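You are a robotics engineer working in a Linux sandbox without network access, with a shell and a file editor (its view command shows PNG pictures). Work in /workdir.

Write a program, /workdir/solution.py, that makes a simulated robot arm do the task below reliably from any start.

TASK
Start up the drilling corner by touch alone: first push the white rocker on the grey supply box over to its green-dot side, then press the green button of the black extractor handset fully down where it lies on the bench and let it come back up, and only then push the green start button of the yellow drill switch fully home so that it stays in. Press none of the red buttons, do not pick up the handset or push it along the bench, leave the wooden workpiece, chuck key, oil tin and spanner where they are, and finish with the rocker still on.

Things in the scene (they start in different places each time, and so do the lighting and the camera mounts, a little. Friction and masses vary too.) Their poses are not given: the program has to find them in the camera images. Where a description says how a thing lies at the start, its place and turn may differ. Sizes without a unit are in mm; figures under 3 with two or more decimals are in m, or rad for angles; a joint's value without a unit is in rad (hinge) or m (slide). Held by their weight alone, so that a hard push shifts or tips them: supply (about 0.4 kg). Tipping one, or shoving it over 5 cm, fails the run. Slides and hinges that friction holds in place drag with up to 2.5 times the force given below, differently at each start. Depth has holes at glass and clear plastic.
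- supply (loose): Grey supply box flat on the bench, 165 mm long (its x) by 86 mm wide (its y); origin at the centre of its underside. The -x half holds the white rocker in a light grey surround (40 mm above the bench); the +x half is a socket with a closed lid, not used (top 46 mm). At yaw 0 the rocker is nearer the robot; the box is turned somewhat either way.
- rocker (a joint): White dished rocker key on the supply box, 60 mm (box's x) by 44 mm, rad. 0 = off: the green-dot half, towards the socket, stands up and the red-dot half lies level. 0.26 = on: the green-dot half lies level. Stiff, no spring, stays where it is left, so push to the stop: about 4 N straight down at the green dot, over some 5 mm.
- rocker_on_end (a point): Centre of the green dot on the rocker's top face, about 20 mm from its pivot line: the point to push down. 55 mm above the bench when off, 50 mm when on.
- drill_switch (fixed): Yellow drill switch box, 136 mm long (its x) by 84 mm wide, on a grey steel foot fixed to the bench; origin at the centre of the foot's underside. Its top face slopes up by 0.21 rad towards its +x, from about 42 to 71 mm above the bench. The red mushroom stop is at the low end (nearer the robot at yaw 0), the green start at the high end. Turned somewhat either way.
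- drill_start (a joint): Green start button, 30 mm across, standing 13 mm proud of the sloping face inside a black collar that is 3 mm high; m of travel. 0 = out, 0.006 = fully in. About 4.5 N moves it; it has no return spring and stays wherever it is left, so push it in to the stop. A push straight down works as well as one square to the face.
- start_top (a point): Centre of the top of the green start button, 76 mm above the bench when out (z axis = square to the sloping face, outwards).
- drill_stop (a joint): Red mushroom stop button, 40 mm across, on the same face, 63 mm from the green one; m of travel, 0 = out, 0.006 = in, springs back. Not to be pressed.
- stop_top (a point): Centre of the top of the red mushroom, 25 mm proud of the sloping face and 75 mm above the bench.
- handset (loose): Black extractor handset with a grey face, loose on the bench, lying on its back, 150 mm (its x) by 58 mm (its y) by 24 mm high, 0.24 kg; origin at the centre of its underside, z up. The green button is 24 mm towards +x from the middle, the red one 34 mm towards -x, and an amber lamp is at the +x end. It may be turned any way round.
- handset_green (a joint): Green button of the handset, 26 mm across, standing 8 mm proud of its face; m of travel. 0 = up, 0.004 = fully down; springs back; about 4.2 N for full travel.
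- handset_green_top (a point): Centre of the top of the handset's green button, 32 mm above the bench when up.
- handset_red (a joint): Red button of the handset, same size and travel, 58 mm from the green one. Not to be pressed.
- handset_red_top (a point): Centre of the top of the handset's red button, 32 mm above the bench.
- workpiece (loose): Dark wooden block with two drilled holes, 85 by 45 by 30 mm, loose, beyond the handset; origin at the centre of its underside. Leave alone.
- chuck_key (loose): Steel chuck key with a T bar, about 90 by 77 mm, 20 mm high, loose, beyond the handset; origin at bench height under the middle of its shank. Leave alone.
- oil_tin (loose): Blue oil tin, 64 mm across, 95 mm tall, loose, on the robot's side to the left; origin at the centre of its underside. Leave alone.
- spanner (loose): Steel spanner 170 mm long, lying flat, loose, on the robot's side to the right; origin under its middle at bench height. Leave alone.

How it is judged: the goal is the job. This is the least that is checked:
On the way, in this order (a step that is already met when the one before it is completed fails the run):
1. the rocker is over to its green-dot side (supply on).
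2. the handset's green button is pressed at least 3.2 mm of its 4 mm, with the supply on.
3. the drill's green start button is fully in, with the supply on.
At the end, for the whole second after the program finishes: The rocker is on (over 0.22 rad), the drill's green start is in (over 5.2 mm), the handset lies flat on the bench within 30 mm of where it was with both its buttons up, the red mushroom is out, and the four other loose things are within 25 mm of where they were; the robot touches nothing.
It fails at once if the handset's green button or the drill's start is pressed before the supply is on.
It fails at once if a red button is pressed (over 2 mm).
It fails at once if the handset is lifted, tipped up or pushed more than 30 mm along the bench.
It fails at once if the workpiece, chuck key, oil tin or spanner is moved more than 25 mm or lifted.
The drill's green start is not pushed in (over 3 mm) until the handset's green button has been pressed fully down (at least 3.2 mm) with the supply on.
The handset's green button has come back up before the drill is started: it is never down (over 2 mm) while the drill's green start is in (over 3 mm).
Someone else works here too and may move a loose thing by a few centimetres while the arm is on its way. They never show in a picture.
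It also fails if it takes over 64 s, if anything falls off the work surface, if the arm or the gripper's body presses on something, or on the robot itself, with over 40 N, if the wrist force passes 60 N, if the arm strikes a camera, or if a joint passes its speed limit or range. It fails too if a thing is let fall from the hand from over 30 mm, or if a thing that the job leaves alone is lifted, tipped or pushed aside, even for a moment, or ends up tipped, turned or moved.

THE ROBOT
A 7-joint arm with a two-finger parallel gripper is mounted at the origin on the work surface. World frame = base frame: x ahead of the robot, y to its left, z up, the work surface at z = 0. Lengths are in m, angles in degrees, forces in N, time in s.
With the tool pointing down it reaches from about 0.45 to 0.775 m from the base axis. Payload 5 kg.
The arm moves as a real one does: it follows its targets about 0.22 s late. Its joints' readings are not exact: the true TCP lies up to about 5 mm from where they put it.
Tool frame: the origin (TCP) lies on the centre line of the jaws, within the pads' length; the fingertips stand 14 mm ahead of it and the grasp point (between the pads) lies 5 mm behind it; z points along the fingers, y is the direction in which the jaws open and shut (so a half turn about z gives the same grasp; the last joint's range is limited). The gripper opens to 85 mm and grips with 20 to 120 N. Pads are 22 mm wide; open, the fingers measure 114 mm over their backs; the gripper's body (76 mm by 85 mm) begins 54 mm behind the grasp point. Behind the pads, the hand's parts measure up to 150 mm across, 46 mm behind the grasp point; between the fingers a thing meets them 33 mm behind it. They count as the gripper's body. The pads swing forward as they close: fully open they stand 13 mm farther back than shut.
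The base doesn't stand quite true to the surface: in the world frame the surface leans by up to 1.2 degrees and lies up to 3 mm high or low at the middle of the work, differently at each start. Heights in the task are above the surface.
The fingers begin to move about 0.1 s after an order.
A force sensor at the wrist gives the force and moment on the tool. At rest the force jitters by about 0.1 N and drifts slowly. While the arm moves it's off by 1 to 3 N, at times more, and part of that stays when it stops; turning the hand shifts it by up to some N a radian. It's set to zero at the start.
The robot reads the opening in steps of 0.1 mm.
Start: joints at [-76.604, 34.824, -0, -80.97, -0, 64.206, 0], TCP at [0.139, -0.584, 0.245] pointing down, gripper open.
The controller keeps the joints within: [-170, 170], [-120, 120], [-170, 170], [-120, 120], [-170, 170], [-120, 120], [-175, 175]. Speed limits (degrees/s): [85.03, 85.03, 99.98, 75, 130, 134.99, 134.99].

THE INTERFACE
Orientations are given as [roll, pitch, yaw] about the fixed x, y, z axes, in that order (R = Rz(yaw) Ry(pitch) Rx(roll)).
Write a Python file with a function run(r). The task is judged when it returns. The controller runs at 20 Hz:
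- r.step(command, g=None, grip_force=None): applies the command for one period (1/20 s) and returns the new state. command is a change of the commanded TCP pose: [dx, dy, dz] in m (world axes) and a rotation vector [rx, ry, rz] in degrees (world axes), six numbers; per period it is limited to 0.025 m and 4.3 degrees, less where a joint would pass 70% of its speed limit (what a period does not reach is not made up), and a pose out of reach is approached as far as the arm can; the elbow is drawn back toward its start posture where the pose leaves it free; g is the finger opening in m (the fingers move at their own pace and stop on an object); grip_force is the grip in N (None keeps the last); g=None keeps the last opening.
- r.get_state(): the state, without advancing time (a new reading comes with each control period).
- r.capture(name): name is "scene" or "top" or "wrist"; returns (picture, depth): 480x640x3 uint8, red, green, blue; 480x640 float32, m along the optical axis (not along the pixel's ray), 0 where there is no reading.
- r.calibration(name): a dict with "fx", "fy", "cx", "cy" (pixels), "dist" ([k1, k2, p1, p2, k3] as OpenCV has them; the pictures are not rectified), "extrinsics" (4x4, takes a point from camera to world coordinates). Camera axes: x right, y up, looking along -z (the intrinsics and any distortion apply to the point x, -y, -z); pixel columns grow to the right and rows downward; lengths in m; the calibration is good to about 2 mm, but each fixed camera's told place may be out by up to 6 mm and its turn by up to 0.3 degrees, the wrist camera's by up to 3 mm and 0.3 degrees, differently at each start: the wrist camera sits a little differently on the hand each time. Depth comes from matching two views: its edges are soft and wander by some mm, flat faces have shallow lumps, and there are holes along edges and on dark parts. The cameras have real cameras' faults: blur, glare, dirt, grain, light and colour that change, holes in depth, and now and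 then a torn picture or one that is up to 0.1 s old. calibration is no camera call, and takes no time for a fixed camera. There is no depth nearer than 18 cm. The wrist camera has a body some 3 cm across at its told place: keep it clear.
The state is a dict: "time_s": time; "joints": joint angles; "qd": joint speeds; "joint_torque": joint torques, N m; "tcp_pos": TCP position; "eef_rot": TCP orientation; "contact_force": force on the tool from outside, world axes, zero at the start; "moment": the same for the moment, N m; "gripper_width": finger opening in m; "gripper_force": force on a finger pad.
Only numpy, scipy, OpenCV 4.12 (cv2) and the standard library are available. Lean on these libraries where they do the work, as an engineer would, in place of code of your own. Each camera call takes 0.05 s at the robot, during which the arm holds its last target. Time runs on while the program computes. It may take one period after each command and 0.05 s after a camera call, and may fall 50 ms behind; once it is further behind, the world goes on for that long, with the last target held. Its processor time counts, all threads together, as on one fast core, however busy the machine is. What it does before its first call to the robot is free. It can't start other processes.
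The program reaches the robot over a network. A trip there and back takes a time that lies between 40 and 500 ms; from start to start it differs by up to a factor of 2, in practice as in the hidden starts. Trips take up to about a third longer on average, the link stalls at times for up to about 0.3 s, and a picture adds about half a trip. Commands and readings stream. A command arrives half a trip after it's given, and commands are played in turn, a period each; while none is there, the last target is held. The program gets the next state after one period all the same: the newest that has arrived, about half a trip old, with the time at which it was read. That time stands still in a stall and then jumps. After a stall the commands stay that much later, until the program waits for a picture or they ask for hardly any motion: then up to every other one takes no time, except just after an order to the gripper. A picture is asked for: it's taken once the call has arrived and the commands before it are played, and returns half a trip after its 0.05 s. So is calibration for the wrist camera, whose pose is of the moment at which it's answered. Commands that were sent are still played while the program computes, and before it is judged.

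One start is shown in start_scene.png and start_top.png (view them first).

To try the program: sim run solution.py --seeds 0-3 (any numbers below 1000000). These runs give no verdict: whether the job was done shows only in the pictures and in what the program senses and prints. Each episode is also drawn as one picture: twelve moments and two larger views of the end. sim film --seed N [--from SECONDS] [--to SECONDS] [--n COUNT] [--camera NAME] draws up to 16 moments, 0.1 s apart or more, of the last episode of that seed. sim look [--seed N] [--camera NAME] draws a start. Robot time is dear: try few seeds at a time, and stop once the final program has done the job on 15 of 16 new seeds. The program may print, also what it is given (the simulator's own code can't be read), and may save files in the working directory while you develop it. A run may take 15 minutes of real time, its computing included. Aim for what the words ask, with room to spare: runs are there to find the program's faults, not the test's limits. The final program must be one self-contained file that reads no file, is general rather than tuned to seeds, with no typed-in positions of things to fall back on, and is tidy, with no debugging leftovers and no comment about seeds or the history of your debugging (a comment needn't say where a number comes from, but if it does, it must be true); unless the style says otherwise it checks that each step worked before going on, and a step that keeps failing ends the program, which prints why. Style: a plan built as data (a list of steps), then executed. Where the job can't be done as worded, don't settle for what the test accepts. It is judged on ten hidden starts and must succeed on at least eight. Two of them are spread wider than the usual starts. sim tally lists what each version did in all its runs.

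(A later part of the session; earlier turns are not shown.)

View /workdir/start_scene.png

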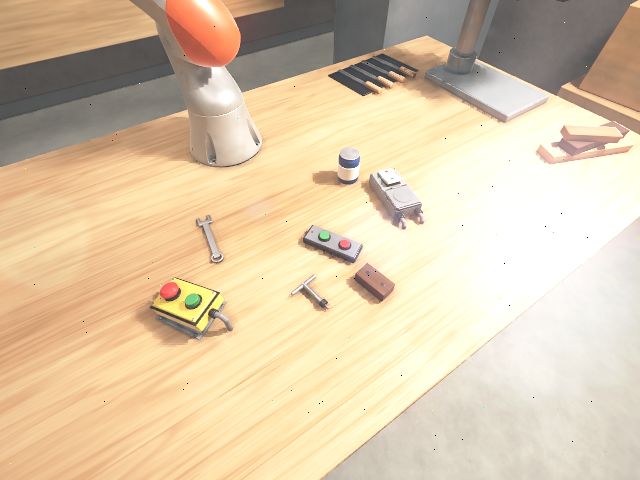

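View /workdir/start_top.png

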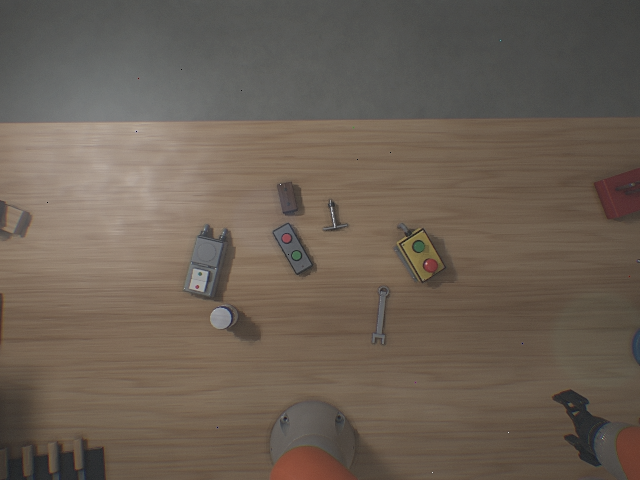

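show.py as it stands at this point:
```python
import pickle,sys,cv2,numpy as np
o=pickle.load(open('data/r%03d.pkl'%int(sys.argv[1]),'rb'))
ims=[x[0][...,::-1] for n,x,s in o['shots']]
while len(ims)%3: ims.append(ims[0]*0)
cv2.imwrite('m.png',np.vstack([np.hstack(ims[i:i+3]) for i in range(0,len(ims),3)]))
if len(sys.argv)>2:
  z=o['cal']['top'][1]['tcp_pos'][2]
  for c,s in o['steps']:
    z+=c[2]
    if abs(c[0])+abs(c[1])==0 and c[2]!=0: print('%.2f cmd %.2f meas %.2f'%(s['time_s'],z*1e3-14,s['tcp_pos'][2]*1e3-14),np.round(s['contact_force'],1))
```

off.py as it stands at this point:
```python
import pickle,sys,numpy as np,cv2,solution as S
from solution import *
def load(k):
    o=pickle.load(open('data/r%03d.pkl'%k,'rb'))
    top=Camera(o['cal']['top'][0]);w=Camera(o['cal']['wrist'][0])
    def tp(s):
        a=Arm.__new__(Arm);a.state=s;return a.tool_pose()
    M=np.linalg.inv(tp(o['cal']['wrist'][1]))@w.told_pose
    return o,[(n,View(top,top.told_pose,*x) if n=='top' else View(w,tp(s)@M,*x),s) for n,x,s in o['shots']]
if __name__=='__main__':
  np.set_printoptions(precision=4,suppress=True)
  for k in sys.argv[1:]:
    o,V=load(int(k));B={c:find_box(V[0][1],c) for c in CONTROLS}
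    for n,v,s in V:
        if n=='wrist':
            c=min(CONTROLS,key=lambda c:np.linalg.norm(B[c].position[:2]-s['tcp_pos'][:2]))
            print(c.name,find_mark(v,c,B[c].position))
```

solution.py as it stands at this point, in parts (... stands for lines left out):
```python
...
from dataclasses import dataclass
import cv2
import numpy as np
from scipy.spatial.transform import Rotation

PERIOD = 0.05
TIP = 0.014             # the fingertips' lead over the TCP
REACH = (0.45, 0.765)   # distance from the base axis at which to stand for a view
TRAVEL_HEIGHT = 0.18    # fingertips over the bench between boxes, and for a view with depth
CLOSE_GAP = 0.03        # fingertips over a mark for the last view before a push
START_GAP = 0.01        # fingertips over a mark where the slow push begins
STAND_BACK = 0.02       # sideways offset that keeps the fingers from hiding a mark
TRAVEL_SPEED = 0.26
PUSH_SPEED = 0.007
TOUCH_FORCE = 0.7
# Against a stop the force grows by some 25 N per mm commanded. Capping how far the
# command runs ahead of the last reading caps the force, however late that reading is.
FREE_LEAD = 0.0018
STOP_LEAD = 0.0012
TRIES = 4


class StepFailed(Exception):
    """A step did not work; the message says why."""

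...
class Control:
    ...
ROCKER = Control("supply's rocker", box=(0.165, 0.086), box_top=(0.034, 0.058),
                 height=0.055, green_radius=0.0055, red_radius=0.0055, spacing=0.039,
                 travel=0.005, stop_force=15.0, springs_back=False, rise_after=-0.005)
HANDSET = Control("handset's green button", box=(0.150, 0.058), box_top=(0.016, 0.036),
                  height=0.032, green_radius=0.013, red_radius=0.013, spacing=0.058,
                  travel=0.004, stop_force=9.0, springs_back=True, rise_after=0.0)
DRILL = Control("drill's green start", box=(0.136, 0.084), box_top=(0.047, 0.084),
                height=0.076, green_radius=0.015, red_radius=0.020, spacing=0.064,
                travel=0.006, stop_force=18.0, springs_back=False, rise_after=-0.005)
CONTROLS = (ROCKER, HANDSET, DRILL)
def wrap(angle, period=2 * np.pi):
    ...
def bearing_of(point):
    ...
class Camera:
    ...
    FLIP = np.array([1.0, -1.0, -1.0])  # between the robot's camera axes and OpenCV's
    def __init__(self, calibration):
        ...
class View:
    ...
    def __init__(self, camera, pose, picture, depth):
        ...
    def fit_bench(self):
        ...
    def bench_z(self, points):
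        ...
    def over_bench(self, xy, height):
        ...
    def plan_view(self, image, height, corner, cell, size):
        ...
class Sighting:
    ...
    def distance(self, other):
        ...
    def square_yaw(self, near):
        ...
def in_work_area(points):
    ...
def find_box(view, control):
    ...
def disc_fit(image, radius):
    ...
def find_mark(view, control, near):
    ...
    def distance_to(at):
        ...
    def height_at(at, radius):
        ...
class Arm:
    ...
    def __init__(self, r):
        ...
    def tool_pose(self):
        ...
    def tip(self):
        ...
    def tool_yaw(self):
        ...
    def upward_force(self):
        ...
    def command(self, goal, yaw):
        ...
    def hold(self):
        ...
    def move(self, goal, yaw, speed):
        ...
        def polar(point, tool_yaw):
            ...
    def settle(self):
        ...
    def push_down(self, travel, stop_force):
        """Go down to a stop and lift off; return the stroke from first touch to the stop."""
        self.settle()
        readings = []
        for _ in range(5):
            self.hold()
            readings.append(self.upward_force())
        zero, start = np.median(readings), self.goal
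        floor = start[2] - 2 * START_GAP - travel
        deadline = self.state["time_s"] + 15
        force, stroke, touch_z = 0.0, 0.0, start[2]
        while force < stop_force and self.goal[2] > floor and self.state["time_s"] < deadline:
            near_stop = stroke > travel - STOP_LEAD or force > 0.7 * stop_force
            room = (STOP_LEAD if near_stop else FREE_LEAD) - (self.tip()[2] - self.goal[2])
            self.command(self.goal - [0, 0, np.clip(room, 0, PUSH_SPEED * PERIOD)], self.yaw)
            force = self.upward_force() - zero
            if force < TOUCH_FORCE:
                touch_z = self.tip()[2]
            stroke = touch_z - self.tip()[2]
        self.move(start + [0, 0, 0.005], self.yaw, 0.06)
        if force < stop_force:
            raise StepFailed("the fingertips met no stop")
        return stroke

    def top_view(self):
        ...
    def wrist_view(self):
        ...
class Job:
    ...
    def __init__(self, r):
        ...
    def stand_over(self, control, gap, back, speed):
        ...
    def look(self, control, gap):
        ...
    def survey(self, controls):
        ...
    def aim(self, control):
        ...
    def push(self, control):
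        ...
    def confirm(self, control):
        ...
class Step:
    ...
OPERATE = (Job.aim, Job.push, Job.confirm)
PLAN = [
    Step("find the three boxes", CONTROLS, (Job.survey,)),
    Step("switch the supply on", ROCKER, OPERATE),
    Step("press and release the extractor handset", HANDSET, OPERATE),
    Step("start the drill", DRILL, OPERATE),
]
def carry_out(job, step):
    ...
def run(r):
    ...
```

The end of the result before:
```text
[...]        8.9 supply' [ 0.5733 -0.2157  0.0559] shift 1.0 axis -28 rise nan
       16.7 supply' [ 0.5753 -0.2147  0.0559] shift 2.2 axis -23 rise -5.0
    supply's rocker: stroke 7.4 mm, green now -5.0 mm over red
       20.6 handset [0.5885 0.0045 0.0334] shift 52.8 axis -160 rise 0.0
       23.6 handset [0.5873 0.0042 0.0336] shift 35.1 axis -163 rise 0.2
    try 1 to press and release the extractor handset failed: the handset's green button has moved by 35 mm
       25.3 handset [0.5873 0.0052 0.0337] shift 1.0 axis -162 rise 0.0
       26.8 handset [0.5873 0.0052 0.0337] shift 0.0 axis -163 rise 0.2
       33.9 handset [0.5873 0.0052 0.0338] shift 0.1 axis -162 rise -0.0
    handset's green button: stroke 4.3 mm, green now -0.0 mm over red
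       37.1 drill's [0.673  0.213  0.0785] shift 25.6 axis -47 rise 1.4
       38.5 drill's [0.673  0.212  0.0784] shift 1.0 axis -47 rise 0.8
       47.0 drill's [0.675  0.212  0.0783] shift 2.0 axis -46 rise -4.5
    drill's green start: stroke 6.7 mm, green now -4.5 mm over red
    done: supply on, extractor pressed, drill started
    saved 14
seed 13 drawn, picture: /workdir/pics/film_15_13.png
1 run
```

```bash
cd /workdir; cat > inject.txt <<'E'
_done=set()
def _miss(job,c):
    if c is MISS and c not in _done:
        _done.add(c); s=job.seen[c]; s.position[:2]+=0.035*np.array([np.cos(s.axis),np.sin(s.axis)])
PLAN[1:]=[Step(p.name,p.subject,(Job.aim,_miss,Job.push,Job.confirm)) for p in PLAN[1:]]
E
(cat solution.py harness.txt; echo "MISS=HANDSET"; cat inject.txt) > inj1.py; (cat solution.py harness.txt; echo "MISS=ROCKER"; cat inject.txt) > inj2.py
sim run inj1.py --seeds 14; sim run inj2.py --seeds 15
```

```text
seed 14: ran (53.78 s, 1.18 s of it while the program computed)
  peaks (forces smoothed over 0.04 s; joint_speed as a share of its limit): {'wrist_N': 53.88, 'joint_speed': 0.55}
  printed:
       4.8 supply' [ 0.63   -0.194   0.0578] shift 26.7 axis 8 rise 5.2
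       6.3 supply' [ 0.63   -0.193   0.0581] shift 1.0 axis 11 rise nan
       14.6 supply' [ 0.63  -0.195  0.058] shift 2.0 axis 6 rise -5.0
    supply's rocker: stroke 7.3 mm, green now -5.0 mm over red
       17.9 handset [0.458  0.061  0.0312] shift 31.9 axis -63 rise 0.1
       19.4 handset [0.459  0.062  0.0313] shift 1.4 axis -62 rise 0.1
       29.5 handset [0.4586 0.0602 0.0312] shift 33.6 axis -63 rise 0.1
    try 1 to press and release the extractor handset failed: the handset's green button did not go all the way (stroke 0.2 mm, green now +0.1 mm over red)
       30.8 handset [0.4586 0.0612 0.0312] shift 1.0 axis -62 rise 0.1
       32.4 handset [0.4586 0.0612 0.0312] shift 0.0 axis -62 rise 0.1
       39.6 handset [0.4586 0.0612 0.0312] shift 0.0 axis -62 rise 0.1
    handset's green button: stroke 4.5 mm, green now +0.1 mm over red
       42.1 drill's [0.658  0.188  0.0765] shift 24.3 axis 9 rise 1.3
       43.5 drill's [0.659  0.188  0.0765] shift 1.0 axis 8 rise 0.9
       52.3 drill's [0.66   0.189  0.0764] shift 1.4 axis 9 rise -4.3
    drill's green start: stroke 6.7 mm, green now -4.3 mm over red
    done: supply on, extractor pressed, drill started
    saved 15
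seed 14 drawn, picture: /workdir/pics/film_16_14.png
1 run
seed 15: ran (59.02 s, 1.17 s of it while the program computed)
  peaks (forces smoothed over 0.04 s; joint_speed as a share of its limit): {'wrist_N': 44.23, 'joint_speed': 0.4}
  printed:
       6.2 supply' [0.481  0.229  0.0595] shift 24.2 axis -36 rise 5.3
       8.1 supply' [0.481  0.229  0.0591] shift 0.4 axis -37 rise 4.7
    try 1 to switch the supply on failed: the fingertips met no stop
       19.9 supply' [0.4809 0.2289 0.0594] shift 35.0 axis -36 rise 4.7
       21.5 supply' [0.4809 0.2299 0.059 ] shift 1.1 axis -36 rise 4.4
       30.2 supply' [0.4829 0.2299 0.0593] shift 2.0 axis -31 rise -5.3
    supply's rocker: stroke 6.2 mm, green now -5.3 mm over red
       33.5 handset [ 0.511  -0.019   0.0322] shift 17.7 axis -156 rise 0.1
       35.2 handset [ 0.511  -0.02    0.0319] shift 1.0 axis -156 rise 0.2
       44.9 handset [ 0.511  -0.02    0.0325] shift 0.6 axis -156 rise 0.3
    handset's green button: stroke 4.4 mm, green now +0.3 mm over red
       47.3 drill's [ 0.488  -0.328   0.0718] shift 20.4 axis -15 rise 1.3
       48.8 drill's [ 0.487  -0.329   0.0715] shift 1.5 axis -15 rise 0.9
       57.5 drill's [ 0.488  -0.329   0.0719] shift 1.1 axis -15 rise -4.4
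    drill's green start: stroke 6.8 mm, green now -4.4 mm over red
    done: supply on, extractor pressed, drill started
    saved 16
seed 15 drawn, picture: /workdir/pics/film_17_15.png
1 run
```

```bash
cd /workdir; python3 show.py 15 f | awk '$1>27.3 && $1<28.6' | tail -12; cat > tr.py <<'E'
from off import *
for k in range(3,17):
    o,V=load(k);B={c:find_box(V[0][1],c) for c in CONTROLS}
    T=np.array([s['time_s'] for c,s in o['steps']]);Z=np.array([s['tcp_pos'][2]-.014 for c,s in o['steps']]);F=np.array([s['contact_force'][2] for c,s in o['steps']])
    C=np.cumsum([c[2] for c,s in o['steps']])+o['cal']['top'][1]['tcp_pos'][2]-.014
    W=[(v,s) for n,v,s in V if n=='wrist'];out=[]
    for (v,s),(v2,s2) in zip(W,W[1:]):
        m=np.where((T>s['time_s'])&(T<s2['time_s']))[0]
        if F[m].max()<8: continue
        c=min(CONTROLS,key=lambda c:np.linalg.norm(B[c].position[:2]-s['tcp_pos'][:2]));f=find_mark(v,c,B[c].position)
        i=m[F[m].argmax()];j=max(q for q in m if q<i and F[q]<1.2)
        out.append('%s dz %+.1f pk %.0f'%(c.name[:4],1e3*(Z[j]-f.position[2]),F[i]))
    print(k,'trip~%.2f'%((V[1][2]['time_s']-V[0][2]['time_s']-.05)/1.5),*out,sep=' | ')
E
python3 tr.py
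```

```text
27.34 cmd 32.11 meas 23.31 [-9.2 -0.9 44.8]
27.38 cmd 36.15 meas 23.27 [-10.6  -1.1  51.1]
27.44 cmd 39.99 meas 23.26 [-11.3  -1.1  52.2]
27.50 cmd 43.23 meas 23.52 [-5.2 -0.2 18.6]
27.54 cmd 45.46 meas 24.02 [ 0.4  0.1 -1.1]
27.58 cmd 46.30 meas 25.18 [ 0.4  0.  -1.1]
3 | trip~0.11 | supp dz +1.7 pk 20 | hand dz -0.7 pk 22 | dril dz +1.6 pk 19
4 | trip~0.12 | supp dz +3.2 pk 28 | hand dz +1.4 pk 19 | dril dz +4.2 pk 20
5 | trip~0.15 | supp dz +3.2 pk 22 | hand dz +1.1 pk 23 | dril dz +2.8 pk 19
6 | trip~0.14 | supp dz +5.1 pk 21 | hand dz +3.2 pk 22 | dril dz +5.5 pk 18
7 | trip~0.08 | supp dz +0.8 pk 27 | hand dz -0.9 pk 23 | dril dz +0.5 pk 25
8 | trip~0.13 | supp dz +1.5 pk 22 | hand dz -0.7 pk 24 | dril dz +0.9 pk 20
9 | trip~0.12 | supp dz +1.2 pk 25 | hand dz -0.6 pk 27 | dril dz +0.6 pk 22
10 | trip~0.18 | supp dz +2.3 pk 22 | hand dz -0.0 pk 22 | dril dz +2.0 pk 21
11 | trip~0.09 | supp dz +2.8 pk 31 | hand dz +1.6 pk 29 | dril dz +3.5 pk 29
12 | trip~0.16 | supp dz +4.0 pk 28 | hand dz +1.7 pk 26 | dril dz +4.0 pk 25
13 | trip~0.17 | supp dz +0.9 pk 28 | hand dz -1.4 pk 26 | dril dz +0.6 pk 20
14 | trip~0.08 | supp dz +1.7 pk 22 | hand dz -0.5 pk 22 | dril dz +1.7 pk 21
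15 | trip~0.13 | supp dz +2.2 pk 21 | hand dz -7.5 pk 52 | hand dz -0.1 pk 32 | dril dz +2.5 pk 19
16 | trip~0.16 | supp dz -13.2 pk 45 | supp dz -0.6 pk 30 | hand dz -1.5 pk 28 | dril dz +0.2 pk 24
```

```bash
cd /workdir; python3 - <<'E'
s=open('solution.py').read()
s=s.replace("FREE_LEAD = 0.0018\nSTOP_LEAD = 0.0012","FREE_LEAD = 0.0015\nSTOP_LEAD = 0.0011")
s=s.replace("START_GAP = 0.01        #","START_GAP = 0.009       #")
s=s.replace("some 25 N per mm commanded","20 to 30 N per mm commanded")
s=s.replace("while force < stop_force and self.goal[2] > floor and","while force < stop_force and self.tip()[2] > floor and")
s=s.replace("floor = start[2] - 2 * START_GAP - travel","floor = start[2] - START_GAP - travel - 0.008")
open('solution.py','w').write(s)
E
(cat solution.py harness.txt; echo "MISS=HANDSET"; cat inject.txt) > inj1.py; sim run inj1.py --seeds 14 | grep -v shift; cat solution.py; python3 -m pyflakes solution.py; awk 'length>100' solution.py
```

```text
seed 14: ran (55.43 s, 1.19 s of it while the program computed)
  peaks (forces smoothed over 0.04 s; joint_speed as a share of its limit): {'wrist_N': 45.22, 'joint_speed': 0.55}
  printed:
    supply's rocker: stroke 7.2 mm, green now -4.8 mm over red
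    try 1 to press and release the extractor handset failed: the handset's green button did not go all the way (stroke 0.4 mm, green now -0.1 mm over red)
    handset's green button: stroke 4.4 mm, green now -0.2 mm over red
    drill's green start: stroke 6.6 mm, green now -4.4 mm over red
    done: supply on, extractor pressed, drill started
    saved 17
seed 14 drawn, picture: /workdir/pics/film_18_14.png
1 run
"""Start up the drilling corner: supply rocker, extractor handset, drill start.

The top camera finds the three boxes by their shape. For each in turn the wrist
camera finds the green mark beside the red one, the shut fingertips push it down
until the wrist feels the stop, and a last view checks where it has ended up.
Lengths are in m, angles in rad, forces in N.
"""
from dataclasses import dataclass

import cv2
import numpy as np
from scipy.spatial.transform import Rotation

PERIOD = 0.05
TIP = 0.014             # the fingertips' lead over the TCP
REACH = (0.45, 0.765)   # distance from the base axis at which to stand for a view
TRAVEL_HEIGHT = 0.18    # fingertips over the bench between boxes, and for a view with depth
CLOSE_GAP = 0.03        # fingertips over a mark for the last view before a push
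START_GAP = 0.009       # fingertips over a mark where the slow push begins
STAND_BACK = 0.02       # sideways offset that keeps the fingers from hiding a mark
TRAVEL_SPEED = 0.26
PUSH_SPEED = 0.007
TOUCH_FORCE = 0.7
# Against a stop the force grows by 20 to 30 N per mm commanded. Capping how far the
# command runs ahead of the last reading caps the force, however late that reading is.
FREE_LEAD = 0.0015
STOP_LEAD = 0.0011
TRIES = 4


class StepFailed(Exception):
    """A step did not work; the message says why."""


@dataclass(frozen=True)
class Control:
    """A green mark to push, the red one beside it and the box under both."""
    name: str
    box: tuple          # length and width of the box
    box_top: tuple      # range of heights of its top
    height: float       # of the green mark, before the push
    green_radius: float
    red_radius: float
    spacing: float      # from the green mark to the red one
    travel: float       # of the green mark to its stop
    stop_force: float   # well over the most it can take to move it
    springs_back: bool
    rise_after: float   # height of the green mark over the red one when the step is done


ROCKER = Control("supply's rocker", box=(0.165, 0.086), box_top=(0.034, 0.058),
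                 height=0.055, green_radius=0.0055, red_radius=0.0055, spacing=0.039,
                 travel=0.005, stop_force=15.0, springs_back=False, rise_after=-0.005)
HANDSET = Control("handset's green button", box=(0.150, 0.058), box_top=(0.016, 0.036),
                  height=0.032, green_radius=0.013, red_radius=0.013, spacing=0.058,
                  travel=0.004, stop_force=9.0, springs_back=True, rise_after=0.0)
DRILL = Control("drill's green start", box=(0.136, 0.084), box_top=(0.047, 0.084),
                height=0.076, green_radius=0.015, red_radius=0.020, spacing=0.064,
                travel=0.006, stop_force=18.0, springs_back=False, rise_after=-0.005)
CONTROLS = (ROCKER, HANDSET, DRILL)


def wrap(angle, period=2 * np.pi):
    return (angle + period / 2) % period - period / 2


def bearing_of(point):
    return np.arctan2(point[1], point[0])


# ---------------------------------------------------------------- vision

class Camera:
    """A camera's lens and told pose."""
    FLIP = np.array([1.0, -1.0, -1.0])  # between the robot's camera axes and OpenCV's

    def __init__(self, calibration):
        c, size = calibration, (640, 480)
        self.told_pose = np.asarray(c["extrinsics"], float)
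        self.matrix = np.array([[c["fx"], 0, c["cx"]], [0, c["fy"], c["cy"]], [0, 0, 1]])
        self.maps = cv2.initUndistortRectifyMap(self.matrix, np.asarray(c["dist"], float), None,
                                                self.matrix, size, cv2.CV_32FC1)
        u, v = np.meshgrid(np.arange(size[0]), np.arange(size[1]))
        rays = np.dstack([u, v, np.ones_like(u)]) @ np.linalg.inv(self.matrix).T
        self.rays = (rays * self.FLIP).astype(np.float32)


class View:
    """An undistorted picture, each pixel's world point (NaN without depth) and the bench."""

    def __init__(self, camera, pose, picture, depth):
        self.camera, self.pose = camera, pose
        self.picture = cv2.remap(picture, *camera.maps, cv2.INTER_LINEAR)
        depth = cv2.remap(depth, *camera.maps, cv2.INTER_NEAREST)
        depth[depth <= 0] = np.nan
        self.points = cv2.transform(camera.rays * depth[..., None], pose[:3])
        self.bench = self.fit_bench()
        self.heights = self.points[..., 2] - self.bench_z(self.points)

    def fit_bench(self):
        """The bench plane z = a x + b y + c, as (a, b, c)."""
        p = self.points[::4, ::4].reshape(-1, 3).astype(float)
        p = p[in_work_area(p) & (np.abs(p[:, 2]) < 0.03)]
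        if len(p) < 500:
            raise StepFailed("too little of the bench is in view")
        xy1 = np.c_[p[:, :2], np.ones(len(p))]
        bench = np.array([0, 0, np.median(p[:, 2])])
        for tolerance in (0.012, 0.006, 0.003, 0.003):
            keep = np.abs(xy1 @ bench - p[:, 2]) < tolerance
            bench = np.linalg.lstsq(xy1[keep], p[keep, 2], rcond=None)[0]
        return bench

    def bench_z(self, points):
        return points[..., 0] * self.bench[0] + points[..., 1] * self.bench[1] + self.bench[2]

    def over_bench(self, xy, height):
        return np.r_[xy, self.bench_z(xy) + height]

    def plan_view(self, image, height, corner, cell, size):
        """Resample an image on a level over the bench; columns run along x, rows along y."""
        grid_to_ray = np.c_[[cell, 0, cell * self.bench[0]], [0, cell, cell * self.bench[1]],
                            self.over_bench(corner, height) - self.pose[:3, 3]]
        to_pixel = (self.camera.matrix * Camera.FLIP) @ self.pose[:3, :3].T @ grid_to_ray
        return cv2.warpPerspective(image, to_pixel, (size, size), borderMode=cv2.BORDER_REPLICATE,
                                   flags=cv2.INTER_LINEAR | cv2.WARP_INVERSE_MAP)


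@dataclass
class Sighting:
    position: np.ndarray    # world point
    axis: float             # direction of the box's length, give or take a half turn
    rise: float = np.nan    # height of the green mark over the red one, if there is depth

    def distance(self, other):
        return np.linalg.norm(self.position - other.position)

    def square_yaw(self, near):
        """Of the two directions square to the box's length, the one nearer a given one."""
        return near + wrap(self.axis + np.pi / 2 - near, np.pi)


def in_work_area(points):
    x, y = points[..., 0], points[..., 1]
    return (x > 0.22) & (x < 0.88) & (np.abs(y) < 0.62)


def find_box(view, control):
    """Match a rectangle of the box's size and height against the depth picture."""
    cell = 0.005
    inside = in_work_area(view.points)
    xy, height = view.points[inside][:, :2], view.heights[inside]
    corner = xy.min(axis=0)
    col, row = np.round((xy - corner) / cell).astype(int).T
    votes, count = np.zeros((2, row.max() + 1, col.max() + 1), np.float32)
    np.add.at(votes, (row, col), (height > control.box_top[0]) & (height < control.box_top[1]))
    np.add.at(count, (row, col), 1)
    # The share of points at the box's height; one half where there is no depth.
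    at_height = (cv2.blur(votes, (3, 3)) + 0.01) / (cv2.blur(count, (3, 3)) + 0.02)

    x, y = np.meshgrid(*[np.arange(-24, 25) * cell] * 2)
    matches = []
    for axis in np.radians(np.arange(0, 180, 6)):
        along = np.abs(x * np.cos(axis) + y * np.sin(axis)) - control.box[0] / 2
        across = np.abs(y * np.cos(axis) - x * np.sin(axis)) - control.box[1] / 2
        outside = np.maximum(along, across)
        top, rim = outside < 0, (outside > 0.005) & (outside < 0.02)
        fit = cv2.filter2D(at_height, -1, top / top.sum() - 0.5 * rim / rim.sum(),
                           borderType=cv2.BORDER_CONSTANT)
        _, score, _, at = cv2.minMaxLoc(fit)
        matches.append((score, at, axis))
    score, at, axis = max(matches)
    if score < 0.5:
        raise StepFailed(f"the top camera sees no box shaped like that of the {control.name}")
    return Sighting(view.over_bench(corner + cell * np.array(at), control.height), axis)


def disc_fit(image, radius):
    """Correlation with a bright disc at each pixel; colour paled by glare fits just as well."""
    reach = int(radius) + 5
    distance = np.hypot(*np.mgrid[-reach:reach + 1, -reach:reach + 1])
    parts = (distance <= radius, (distance > radius) & (distance <= reach))
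    disc, ring = (cv2.filter2D(image, -1, part / part.sum()) for part in parts)
    squares = sum(cv2.filter2D(image ** 2, -1, part / part.sum()) for part in parts)
    scatter = np.maximum(squares - disc ** 2 - ring ** 2, 0)
    noise = 0.03
    return (disc - ring) / np.sqrt((disc - ring) ** 2 + 2 * scatter + noise ** 2)


def find_mark(view, control, near):
    """A green disc with a red one at the control's spacing, around a world point, or None."""
    cell, size = 0.001, 280
    corner = near[:2] - cell * size / 2
    level = (control.height, corner, cell, size)
    red, green, _ = cv2.split(view.plan_view(view.picture, *level).astype(np.float32))
    heights = view.plan_view(view.heights, *level)
    greenness = (green - red) / (green + red + 30)
    green_fit = disc_fit(greenness, control.green_radius / cell)
    red_fit = disc_fit(-greenness, control.red_radius / cell)
    rows, cols = np.indices(greenness.shape)

    def distance_to(at):
        return cell * np.hypot(cols - at[0], rows - at[1])

    def height_at(at, radius):
        patch = heights[distance_to(at) < 0.7 * radius]
        known = patch[np.isfinite(patch)]
        return np.median(known) if len(known) > 0.2 * len(patch) else np.nan

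    peaks = np.argwhere(green_fit == cv2.dilate(green_fit, np.ones((15, 15))))
    best_score, best = 0.6, None
    for row, col in sorted(peaks, key=lambda peak: -green_fit[tuple(peak)])[:10]:
        green_at = np.array([col, row])
        ring = np.abs(distance_to(green_at) - control.spacing) < 0.004
        _, red_score, _, red_at = cv2.minMaxLoc(red_fit, ring.astype(np.uint8))
        score = min(green_fit[row, col], red_score)
        height = height_at(green_at, control.green_radius)
        if score <= best_score or abs(height - control.height) > 0.012:
            continue
        dx, dy = green_at - red_at
        best_score = score
        best = Sighting(view.over_bench(corner + cell * green_at, control.height),
                        np.arctan2(dy, dx), height - height_at(red_at, control.red_radius))
    return best


# ---------------------------------------------------------------- motion

class Arm:
    """Moves the shut fingertips, pointing down, and takes pictures."""

    def __init__(self, r):
        self.r = r
        self.state = r.get_state()
        self.goal, self.yaw = self.tip(), self.tool_yaw()
        self.top = Camera(r.calibration("top"))
        self.wrist = Camera(r.calibration("wrist"))
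        self.wrist_mount = np.linalg.inv(self.tool_pose()) @ self.wrist.told_pose

    def tool_pose(self):
        pose = np.eye(4)
        pose[:3, :3] = Rotation.from_euler("xyz", self.state["eef_rot"], degrees=True).as_matrix()
        pose[:3, 3] = self.state["tcp_pos"]
        return pose

    def tip(self):
        return (self.tool_pose() @ [0, 0, TIP, 1])[:3]

    def tool_yaw(self):
        return np.radians(self.state["eef_rot"][2])

    def upward_force(self):
        return self.state["contact_force"][2]

    def command(self, goal, yaw):
        turn = np.degrees(wrap(yaw - self.yaw))
        self.state = self.r.step([*(goal - self.goal), 0.0, 0.0, turn], g=0.0)
        self.goal, self.yaw = goal, yaw

    def hold(self):
        self.command(self.goal, self.yaw)

    def move(self, goal, yaw, speed):
        """Move on an arc about the base at a mean speed, easing in and out."""
        def polar(point, tool_yaw):
            bearing = bearing_of(point)
            return np.array([np.hypot(*point[:2]), bearing, point[2], wrap(tool_yaw - bearing)])

        start = polar(self.goal, self.yaw)
        change = polar(goal, yaw) - start
        length = np.linalg.norm(change[:3] * [1, start[0] + max(change[0], 0), 1])
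        turn = max(abs(change[3]), abs(change[1] + change[3]))
        steps = int(np.ceil(max(0.3, length / speed, abs(change[1]) / 0.55, turn / 0.9) / PERIOD))
        for u in np.arange(1, steps + 1) / steps:
            radius, bearing, z, twist = start + change * u * u * (3 - 2 * u)
            self.command(np.array([radius * np.cos(bearing), radius * np.sin(bearing), z]),
                         bearing + twist)

    def settle(self):
        """Wait for the arm to reach its goal, making up whatever the controller cut short."""
        goal, yaw = self.goal, self.yaw
        for _ in range(2):
            rest, since = self.tip(), self.state["time_s"]
            while self.state["time_s"] - since < 1.0:
                self.hold()
                if (np.linalg.norm(self.tip() - goal) < 0.0003
                        and abs(wrap(self.tool_yaw() - yaw)) < 0.004):
                    return
                if np.linalg.norm(self.tip() - rest) > 0.0003:
                    rest, since = self.tip(), self.state["time_s"]
            self.goal, self.yaw = self.tip(), self.tool_yaw()
            self.move(goal, yaw, 0.1)
        raise StepFailed("the arm does not reach its goal")

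    def push_down(self, travel, stop_force):
        """Go down to a stop and lift off; return the stroke from first touch to the stop."""
        self.settle()
        readings = []
        for _ in range(5):
            self.hold()
            readings.append(self.upward_force())
        zero, start = np.median(readings), self.goal
        floor = start[2] - START_GAP - travel - 0.008
        deadline = self.state["time_s"] + 15
        force, stroke, touch_z = 0.0, 0.0, start[2]
        while force < stop_force and self.tip()[2] > floor and self.state["time_s"] < deadline:
            near_stop = stroke > travel - STOP_LEAD or force > 0.7 * stop_force
            room = (STOP_LEAD if near_stop else FREE_LEAD) - (self.tip()[2] - self.goal[2])
            self.command(self.goal - [0, 0, np.clip(room, 0, PUSH_SPEED * PERIOD)], self.yaw)
            force = self.upward_force() - zero
            if force < TOUCH_FORCE:
                touch_z = self.tip()[2]
            stroke = touch_z - self.tip()[2]
        self.move(start + [0, 0, 0.005], self.yaw, 0.06)
        if force < stop_force:
            raise StepFailed("the fingertips met no stop")
        return stroke

    def top_view(self):
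        return View(self.top, self.top.told_pose, *self.r.capture("top"))

    def wrist_view(self):
        self.settle()
        shot = self.r.capture("wrist")
        self.state = self.r.get_state()
        return View(self.wrist, self.tool_pose() @ self.wrist_mount, *shot)


# ---------------------------------------------------------------- the job

class Job:
    """The actions that the plan is made of, and what they have found out so far."""

    def __init__(self, r):
        self.arm = Arm(r)
        self.seen = {}      # each control's latest sighting
        self.yaw = {}       # roughly how the hand is turned over each control
        self.stroke = {}    # how far each control was felt to go

    def stand_over(self, control, gap, back, speed):
        """Stand over a mark, turned so that the red one lies beside the fingers in the view."""
        seen = self.seen[control]
        yaw = seen.square_yaw(self.yaw[control])
        goal = seen.position + [-back * np.cos(yaw), -back * np.sin(yaw), gap]
        if back:
            radius = np.hypot(*goal[:2])
            goal[:2] *= np.clip(radius, *REACH) / radius
        self.arm.move(goal, yaw, speed)

    def look(self, control, gap):
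        """Find a mark with the wrist camera, drawing back for a new view if one is spoilt."""
        for extra in (0.0, 0.02, 0.04):
            self.stand_over(control, gap + extra, STAND_BACK + extra, TRAVEL_SPEED)
            mark = find_mark(self.arm.wrist_view(), control, self.seen[control].position)
            if mark:
                self.seen[control] = mark
                return mark
        raise StepFailed(f"the wrist camera does not see the {control.name}")

    def survey(self, controls):
        """Find the boxes, in two pictures that must agree."""
        views = [self.arm.top_view(), self.arm.top_view()]
        for control in controls:
            first, second = (find_box(view, control) for view in views)
            if first.distance(second) > 0.03:
                raise StepFailed(f"two pictures disagree on the box of the {control.name}")
            self.seen[control] = second
            self.yaw[control] = second.square_yaw(bearing_of(second.position))

    def aim(self, control):
        """Find the green mark from above, then make sure from close by that it is still there."""
        far = self.look(control, TRAVEL_HEIGHT - control.height)
        shift = self.look(control, CLOSE_GAP).distance(far)
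        if shift > 0.006:
            raise StepFailed(f"the {control.name} has moved by {shift * 1000:.0f} mm")

    def push(self, control):
        """Push the green mark to its stop."""
        if self.arm.state["gripper_width"] > 0.003:
            raise StepFailed("the fingers are not shut")
        self.stand_over(control, START_GAP, 0, 0.06)
        self.stroke[control] = self.arm.push_down(control.travel, control.stop_force)

    def confirm(self, control):
        """Check the stroke that was felt, and the height at which the green mark is left."""
        stroke = self.stroke[control]
        rise = self.look(control, TRAVEL_HEIGHT - control.height).rise
        result = f"stroke {stroke * 1000:.1f} mm, green now {rise * 1000:+.1f} mm over red"
        # What stays put may have gone part of its way in an earlier try, so sight decides.
        if stroke < 0.8 * control.travel and (control.springs_back or np.isnan(rise)):
            raise StepFailed(f"the {control.name} did not go all the way ({result})")
        if abs(rise - control.rise_after) > 0.0025:
            raise StepFailed(f"the {control.name} is not where it should be ({result})")
        print(f"{control.name}: {result}")


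@dataclass(frozen=True)
class Step:
    """Actions done in turn on one subject; if one fails, the step starts over."""
    name: str
    subject: object
    actions: tuple


OPERATE = (Job.aim, Job.push, Job.confirm)
PLAN = [
    Step("find the three boxes", CONTROLS, (Job.survey,)),
    Step("switch the supply on", ROCKER, OPERATE),
    Step("press and release the extractor handset", HANDSET, OPERATE),
    Step("start the drill", DRILL, OPERATE),
]


def carry_out(job, step):
    for attempt in range(1, TRIES + 1):
        try:
            for action in step.actions:
                action(job, step.subject)
            return True
        except StepFailed as reason:
            print(f"try {attempt} to {step.name} failed: {reason}")
    return False


def run(r):
    job = Job(r)
    for step in PLAN:
        if not carry_out(job, step):
            print(f"stopped: could not {step.name}")
            return
    print("done: supply on, extractor pressed, drill started")
```

```bash
cd /workdir; sed -i "s/stroke < 0.8 \* control.travel/stroke < 0.9 * control.travel/; s/# the fingertips' lead over the TCP/# from the TCP to the fingertips/" solution.py; md5sum solution.py; sim run solution.py --seeds 100-107
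```

```text
ebf675b4694796b7da974e453376930d  solution.py
seed 100: ran (40.0 s, 0.97 s of it while the program computed)
  peaks (forces smoothed over 0.04 s; joint_speed as a share of its limit): {'wrist_N': 24.53, 'joint_speed': 0.62}
  printed:
    supply's rocker: stroke 6.9 mm, green now -5.3 mm over red
    handset's green button: stroke 4.4 mm, green now -0.1 mm over red
    drill's green start: stroke 6.4 mm, green now -4.6 mm over red
    done: supply on, extractor pressed, drill started
seed 101: ran (43.48 s, 0.99 s of it while the program computed)
  peaks (forces smoothed over 0.04 s; joint_speed as a share of its limit): {'wrist_N': 27.9, 'joint_speed': 0.43}
  printed:
    supply's rocker: stroke 7.1 mm, green now -5.4 mm over red
    handset's green button: stroke 4.4 mm, green now -0.1 mm over red
    drill's green start: stroke 6.6 mm, green now -4.3 mm over red
    done: supply on, extractor pressed, drill started
seed 102: ran (40.68 s, 0.98 s of it while the program computed)
  peaks (forces smoothed over 0.04 s; joint_speed as a share of its limit): {'wrist_N': 26.37, 'joint_speed': 0.38}
  printed:
    supply's rocker: stroke 7.3 mm, green now -5.7 mm over red
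    handset's green button: stroke 4.4 mm, green now -0.1 mm over red
    drill's green start: stroke 6.6 mm, green now -4.6 mm over red
    done: supply on, extractor pressed, drill started
seed 103: ran (41.61 s, 0.98 s of it while the program computed)
  peaks (forces smoothed over 0.04 s; joint_speed as a share of its limit): {'wrist_N': 23.65, 'joint_speed': 0.4}
  printed:
    supply's rocker: stroke 6.8 mm, green now -4.7 mm over red
    handset's green button: stroke 4.3 mm, green now -0.3 mm over red
    drill's green start: stroke 6.5 mm, green now -4.5 mm over red
    done: supply on, extractor pressed, drill started
seed 104: ran (42.66 s, 0.98 s of it while the program computed)
  peaks (forces smoothed over 0.04 s; joint_speed as a share of its limit): {'wrist_N': 27.73, 'joint_speed': 0.59}
  printed:
    supply's rocker: stroke 6.7 mm, green now -5.3 mm over red
    handset's green button: stroke 4.3 mm, green now +0.0 mm over red
    drill's green start: stroke 6.6 mm, green now -4.6 mm over red
    done: supply on, extractor pressed, drill started
seed 105: ran (46.0 s, 0.99 s of it while the program computed)
  peaks (forces smoothed over 0.04 s; joint_speed as a share of its limit): {'wrist_N': 23.47, 'joint_speed': 0.41}
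  printed:
    supply's rocker: stroke 7.7 mm, green now -5.3 mm over red
    handset's green button: stroke 4.2 mm, green now -0.1 mm over red
    drill's green start: stroke 6.5 mm, green now -4.5 mm over red
    done: supply on, extractor pressed, drill started
seed 106: ran (42.35 s, 0.95 s of it while the program computed)
  peaks (forces smoothed over 0.04 s; joint_speed as a share of its limit): {'wrist_N': 22.33, 'joint_speed': 0.56}
  printed:
    supply's rocker: stroke 6.9 mm, green now -5.2 mm over red
    handset's green button: stroke 4.5 mm, green now +0.1 mm over red
    drill's green start: stroke 6.6 mm, green now -4.5 mm over red
    done: supply on, extractor pressed, drill started
seed 107: ran (41.01 s, 1.02 s of it while the program computed)
  peaks (forces smoothed over 0.04 s; joint_speed as a share of its limit): {'wrist_N': 25.93, 'joint_speed': 0.45}
  printed:
    supply's rocker: stroke 7.4 mm, green now -5.3 mm over red
    handset's green button: stroke 4.2 mm, green now +0.1 mm over red
    drill's green start: stroke 6.6 mm, green now -4.8 mm over red
    done: supply on, extractor pressed, drill started
seed 100 drawn, picture: /workdir/pics/film_26_100.png
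seed 101 drawn, picture: /workdir/pics/film_26_101.png
seed 102 drawn, picture: /workdir/pics/film_26_102.png
seed 103 drawn, picture: /workdir/pics/film_26_103.png
seed 104 drawn, picture: /workdir/pics/film_26_104.png
seed 105 drawn, picture: /workdir/pics/film_26_105.png
seed 106 drawn, picture: /workdir/pics/film_26_106.png
seed 107 drawn, picture: /workdir/pics/film_26_107.png
8 run
```

```bash
cd /workdir; sim run solution.py --seeds 108-115; python3 - <<'E'
import cv2,numpy as np,glob
for name,seeds in (('m',range(100,108)),('m2',range(108,116))):
  T=[]
  for s in seeds:
    f=cv2.imread(glob.glob(f'pics/film_*_{s}.png')[0])
    a=cv2.resize(f[40:190,50:250],(400,300),interpolation=cv2.INTER_CUBIC);b=cv2.resize(f[490:640,950:1150],(400,300),interpolation=cv2.INTER_CUBIC)
    cv2.putText(a,str(s),(5,20),0,.7,(0,255,255),2);T.append(np.hstack([a,b]))
  cv2.imwrite(name+'.png',np.vstack([np.hstack(T[i:i+2]) for i in range(0,8,2)]))
E
```

View /workdir/m.png

View /workdir/m2.png

```text
seed 108: ran (39.9 s, 0.9 s of it while the program computed)
  peaks (forces smoothed over 0.04 s; joint_speed as a share of its limit): {'wrist_N': 26.89, 'joint_speed': 0.43}
  printed:
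    supply's rocker: stroke 7.3 mm, green now -5.0 mm over red
    handset's green button: stroke 4.4 mm, green now +0.2 mm over red
    drill's green start: stroke 6.4 mm, green now -4.6 mm over red
    done: supply on, extractor pressed, drill started
seed 109: ran (44.43 s, 1.01 s of it while the program computed)
  peaks (forces smoothed over 0.04 s; joint_speed as a share of its limit): {'wrist_N': 26.57, 'joint_speed': 0.42}
  printed:
    supply's rocker: stroke 6.3 mm, green now -4.9 mm over red
    handset's green button: stroke 4.4 mm, green now -0.2 mm over red
    drill's green start: stroke 6.5 mm, green now -4.4 mm over red
    done: supply on, extractor pressed, drill started
seed 110: ran (41.03 s, 0.92 s of it while the program computed)
  peaks (forces smoothed over 0.04 s; joint_speed as a share of its limit): {'wrist_N': 28.3, 'joint_speed': 0.41}
  printed:
    supply's rocker: stroke 7.2 mm, green now -4.7 mm over red
    handset's green button: stroke 4.5 mm, green now +0.3 mm over red
    drill's green start: stroke 6.6 mm, green now -4.2 mm over red
    done: supply on, extractor pressed, drill started
seed 111: ran (44.29 s, 0.92 s of it while the program computed)
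  peaks (forces smoothed over 0.04 s; joint_speed as a share of its limit): {'wrist_N': 24.38, 'joint_speed': 0.42}
  printed:
    supply's rocker: stroke 7.1 mm, green now -5.3 mm over red
    handset's green button: stroke 4.4 mm, green now +0.0 mm over red
    drill's green start: stroke 6.5 mm, green now -4.6 mm over red
    done: supply on, extractor pressed, drill started
seed 112: ran (43.49 s, 0.98 s of it while the program computed)
  peaks (forces smoothed over 0.04 s; joint_speed as a share of its limit): {'wrist_N': 25.41, 'joint_speed': 0.55}
  printed:
    supply's rocker: stroke 7.6 mm, green now -5.3 mm over red
    handset's green button: stroke 4.3 mm, green now +0.1 mm over red
    drill's green start: stroke 6.6 mm, green now -4.5 mm over red
    done: supply on, extractor pressed, drill started
seed 113: ran (42.07 s, 0.92 s of it while the program computed)
  peaks (forces smoothed over 0.04 s; joint_speed as a share of its limit): {'wrist_N': 27.79, 'joint_speed': 0.44}
  printed:
    supply's rocker: stroke 7.1 mm, green now -5.0 mm over red
    handset's green button: stroke 4.3 mm, green now -0.0 mm over red
    drill's green start: stroke 6.6 mm, green now -4.5 mm over red
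    done: supply on, extractor pressed, drill started
seed 114: ran (36.74 s, 0.97 s of it while the program computed)
  peaks (forces smoothed over 0.04 s; joint_speed as a share of its limit): {'wrist_N': 24.83, 'joint_speed': 0.54}
  printed:
    supply's rocker: stroke 7.3 mm, green now -4.7 mm over red
    handset's green button: stroke 4.4 mm, green now -0.2 mm over red
    drill's green start: stroke 6.6 mm, green now -4.6 mm over red
    done: supply on, extractor pressed, drill started
seed 115: ran (36.98 s, 0.97 s of it while the program computed)
  peaks (forces smoothed over 0.04 s; joint_speed as a share of its limit): {'wrist_N': 27.89, 'joint_speed': 0.44}
  printed:
    supply's rocker: stroke 7.0 mm, green now -4.8 mm over red
    handset's green button: stroke 4.3 mm, green now +0.2 mm over red
    drill's green start: stroke 6.6 mm, green now -4.5 mm over red
    done: supply on, extractor pressed, drill started
seed 108 drawn, picture: /workdir/pics/film_34_108.png
seed 109 drawn, picture: /workdir/pics/film_34_109.png
seed 110 drawn, picture: /workdir/pics/film_34_110.png
seed 111 drawn, picture: /workdir/pics/film_34_111.png
seed 112 drawn, picture: /workdir/pics/film_34_112.png
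seed 113 drawn, picture: /workdir/pics/film_34_113.png
seed 114 drawn, picture: /workdir/pics/film_34_114.png
seed 115 drawn, picture: /workdir/pics/film_34_115.png
8 run
```

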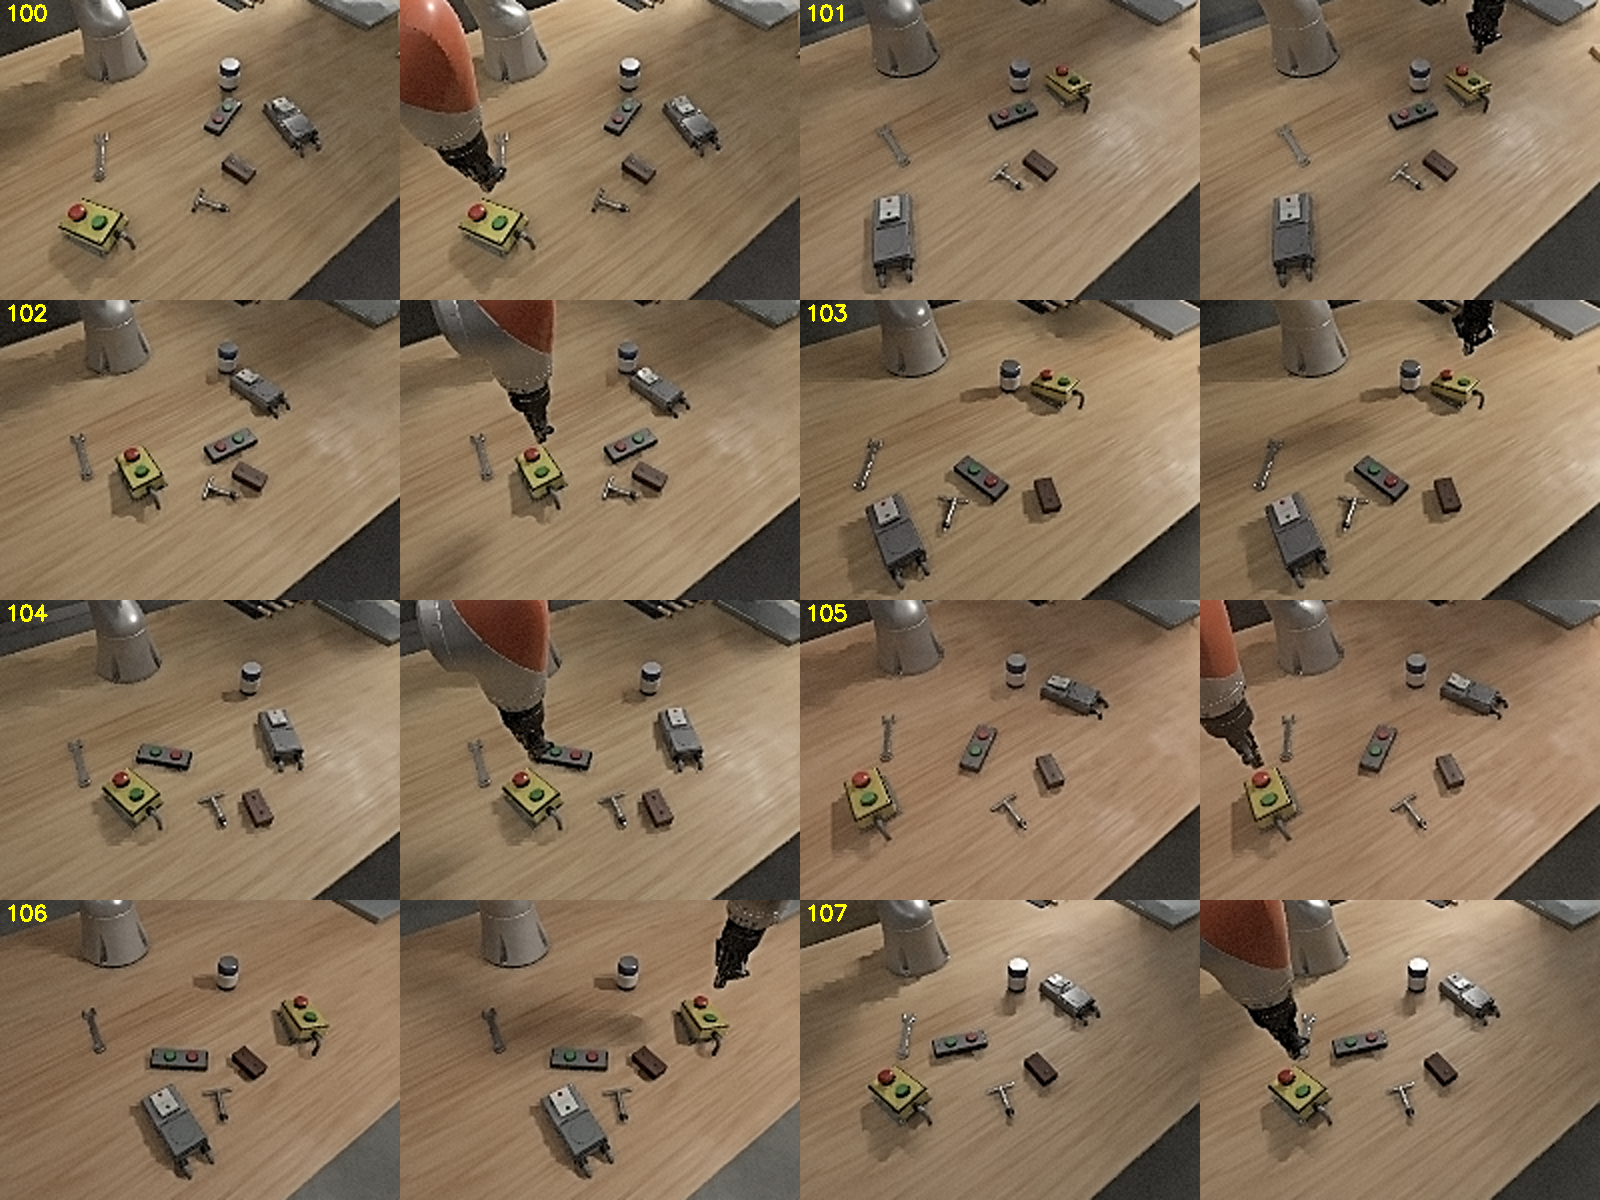

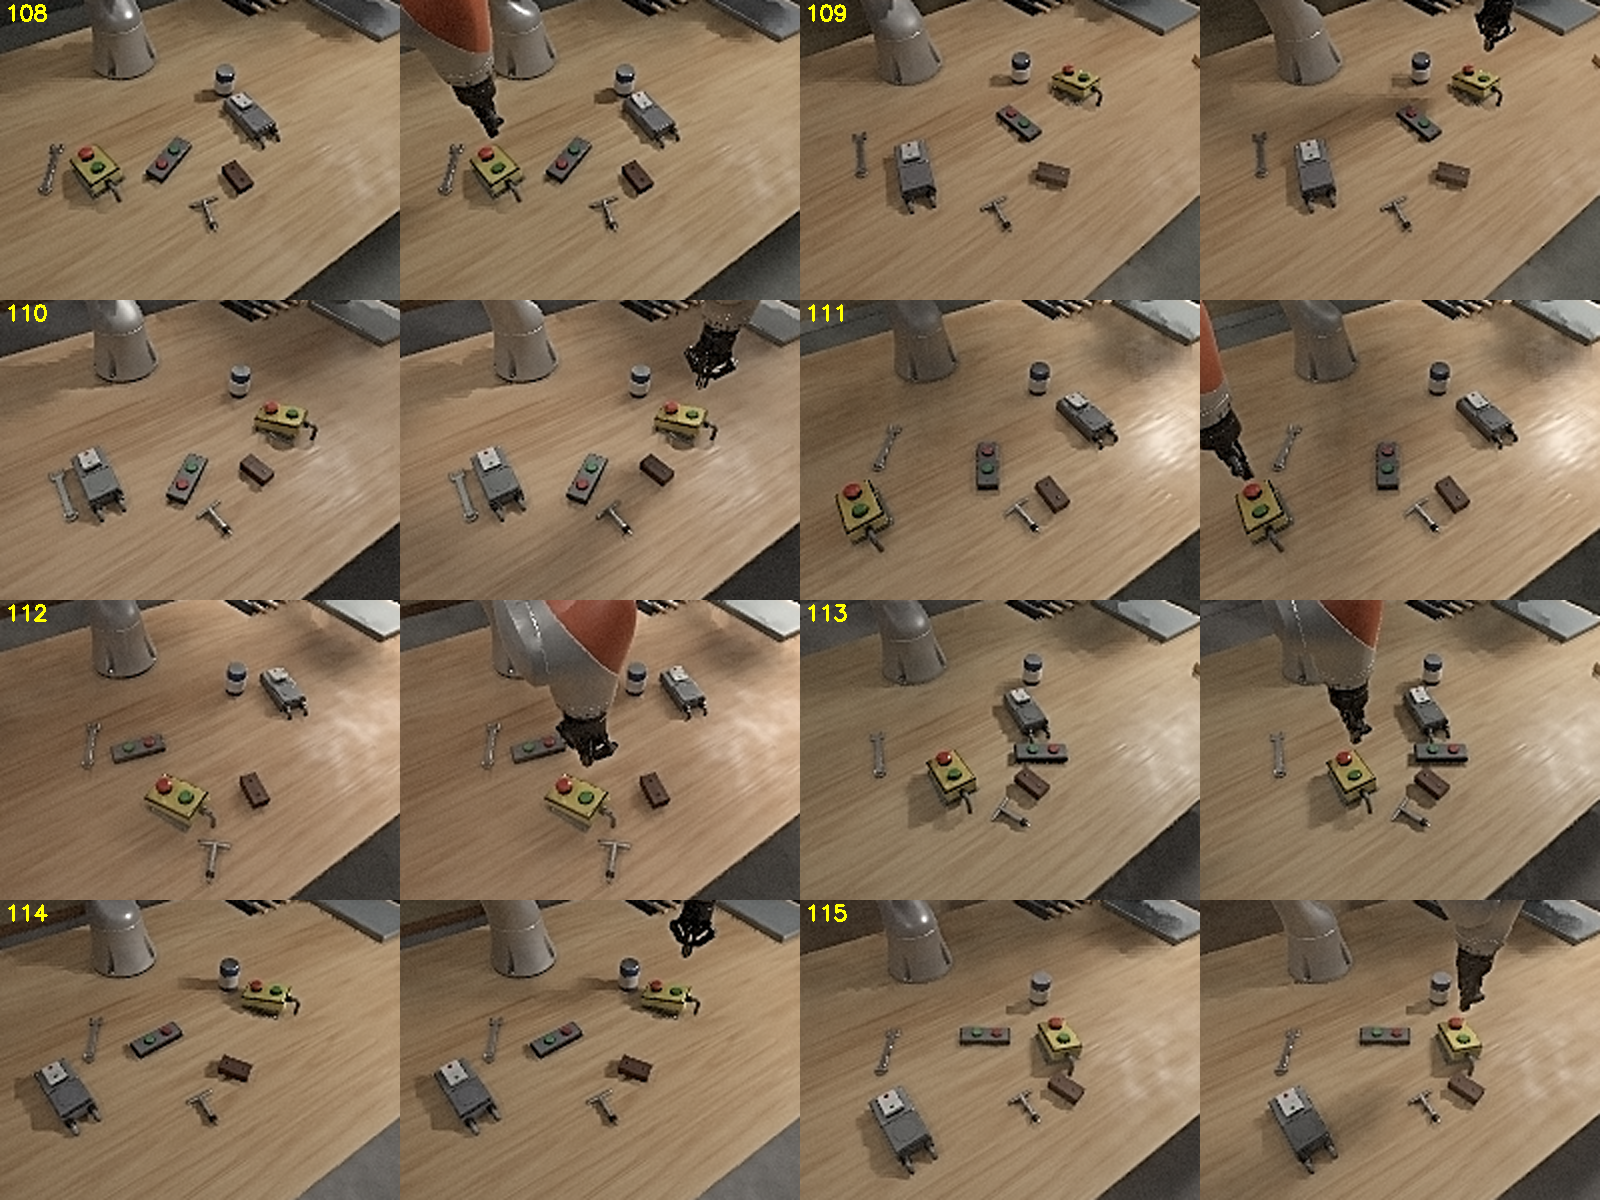

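```bash
cd /workdir; sim tally; md5sum solution.py; rm -rf data __pycache__ a.py t0.py probe.py dev.py inj1.py inj2.py inject.txt harness.txt show.py off.py marg.py ov.py tr.py m.png m2.png; ls
```

```text
version 1, probe.py: 1 runs, on seeds 1; peak wrist force 1 N, highest fall 0 mm, largest shift of a thing to be left alone 0 mm
version 2, dev.py: 1 runs, on seeds 1; peak wrist force 2 N, highest fall 0 mm, largest shift of a thing to be left alone 0 mm
version 3, dev.py: 1 runs, on seeds 1; peak wrist force 34 N, highest fall 0 mm, largest shift of a thing to be left alone 0 mm
version 4, dev.py: 4 runs, on seeds 2-5; peak wrist force 27 N, highest fall 0 mm, largest shift of a thing to be left alone 0 mm
version 5, dev.py: 6 runs, on seeds 6-11; peak wrist force 31 N, highest fall 0 mm, largest shift of a thing to be left alone 0 mm
version 6, inj1.py: 1 runs, on seeds 12; peak wrist force 27 N, highest fall 0 mm, largest shift of a thing to be left alone 0 mm
version 7, inj2.py: 1 runs, on seeds 13; peak wrist force 23 N, highest fall 0 mm, largest shift of a thing to be left alone 0 mm
version 8, inj1.py: 1 runs, on seeds 14; peak wrist force 54 N, highest fall 0 mm, largest shift of a thing to be left alone 0 mm
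version 9, inj2.py: 1 runs, on seeds 15; peak wrist force 44 N, highest fall 0 mm, largest shift of a thing to be left alone 0 mm
version 10, inj1.py: 1 runs, on seeds 14; peak wrist force 45 N, highest fall 0 mm, largest shift of a thing to be left alone 0 mm
version 11, solution.py as it stands: 16 runs, on seeds 100-115; peak wrist force 28 N, highest fall 0 mm, largest shift of a thing to be left alone 0 mm
ebf675b4694796b7da974e453376930d  solution.py
pics
solution.py
start_scene.png
start_top.png
```

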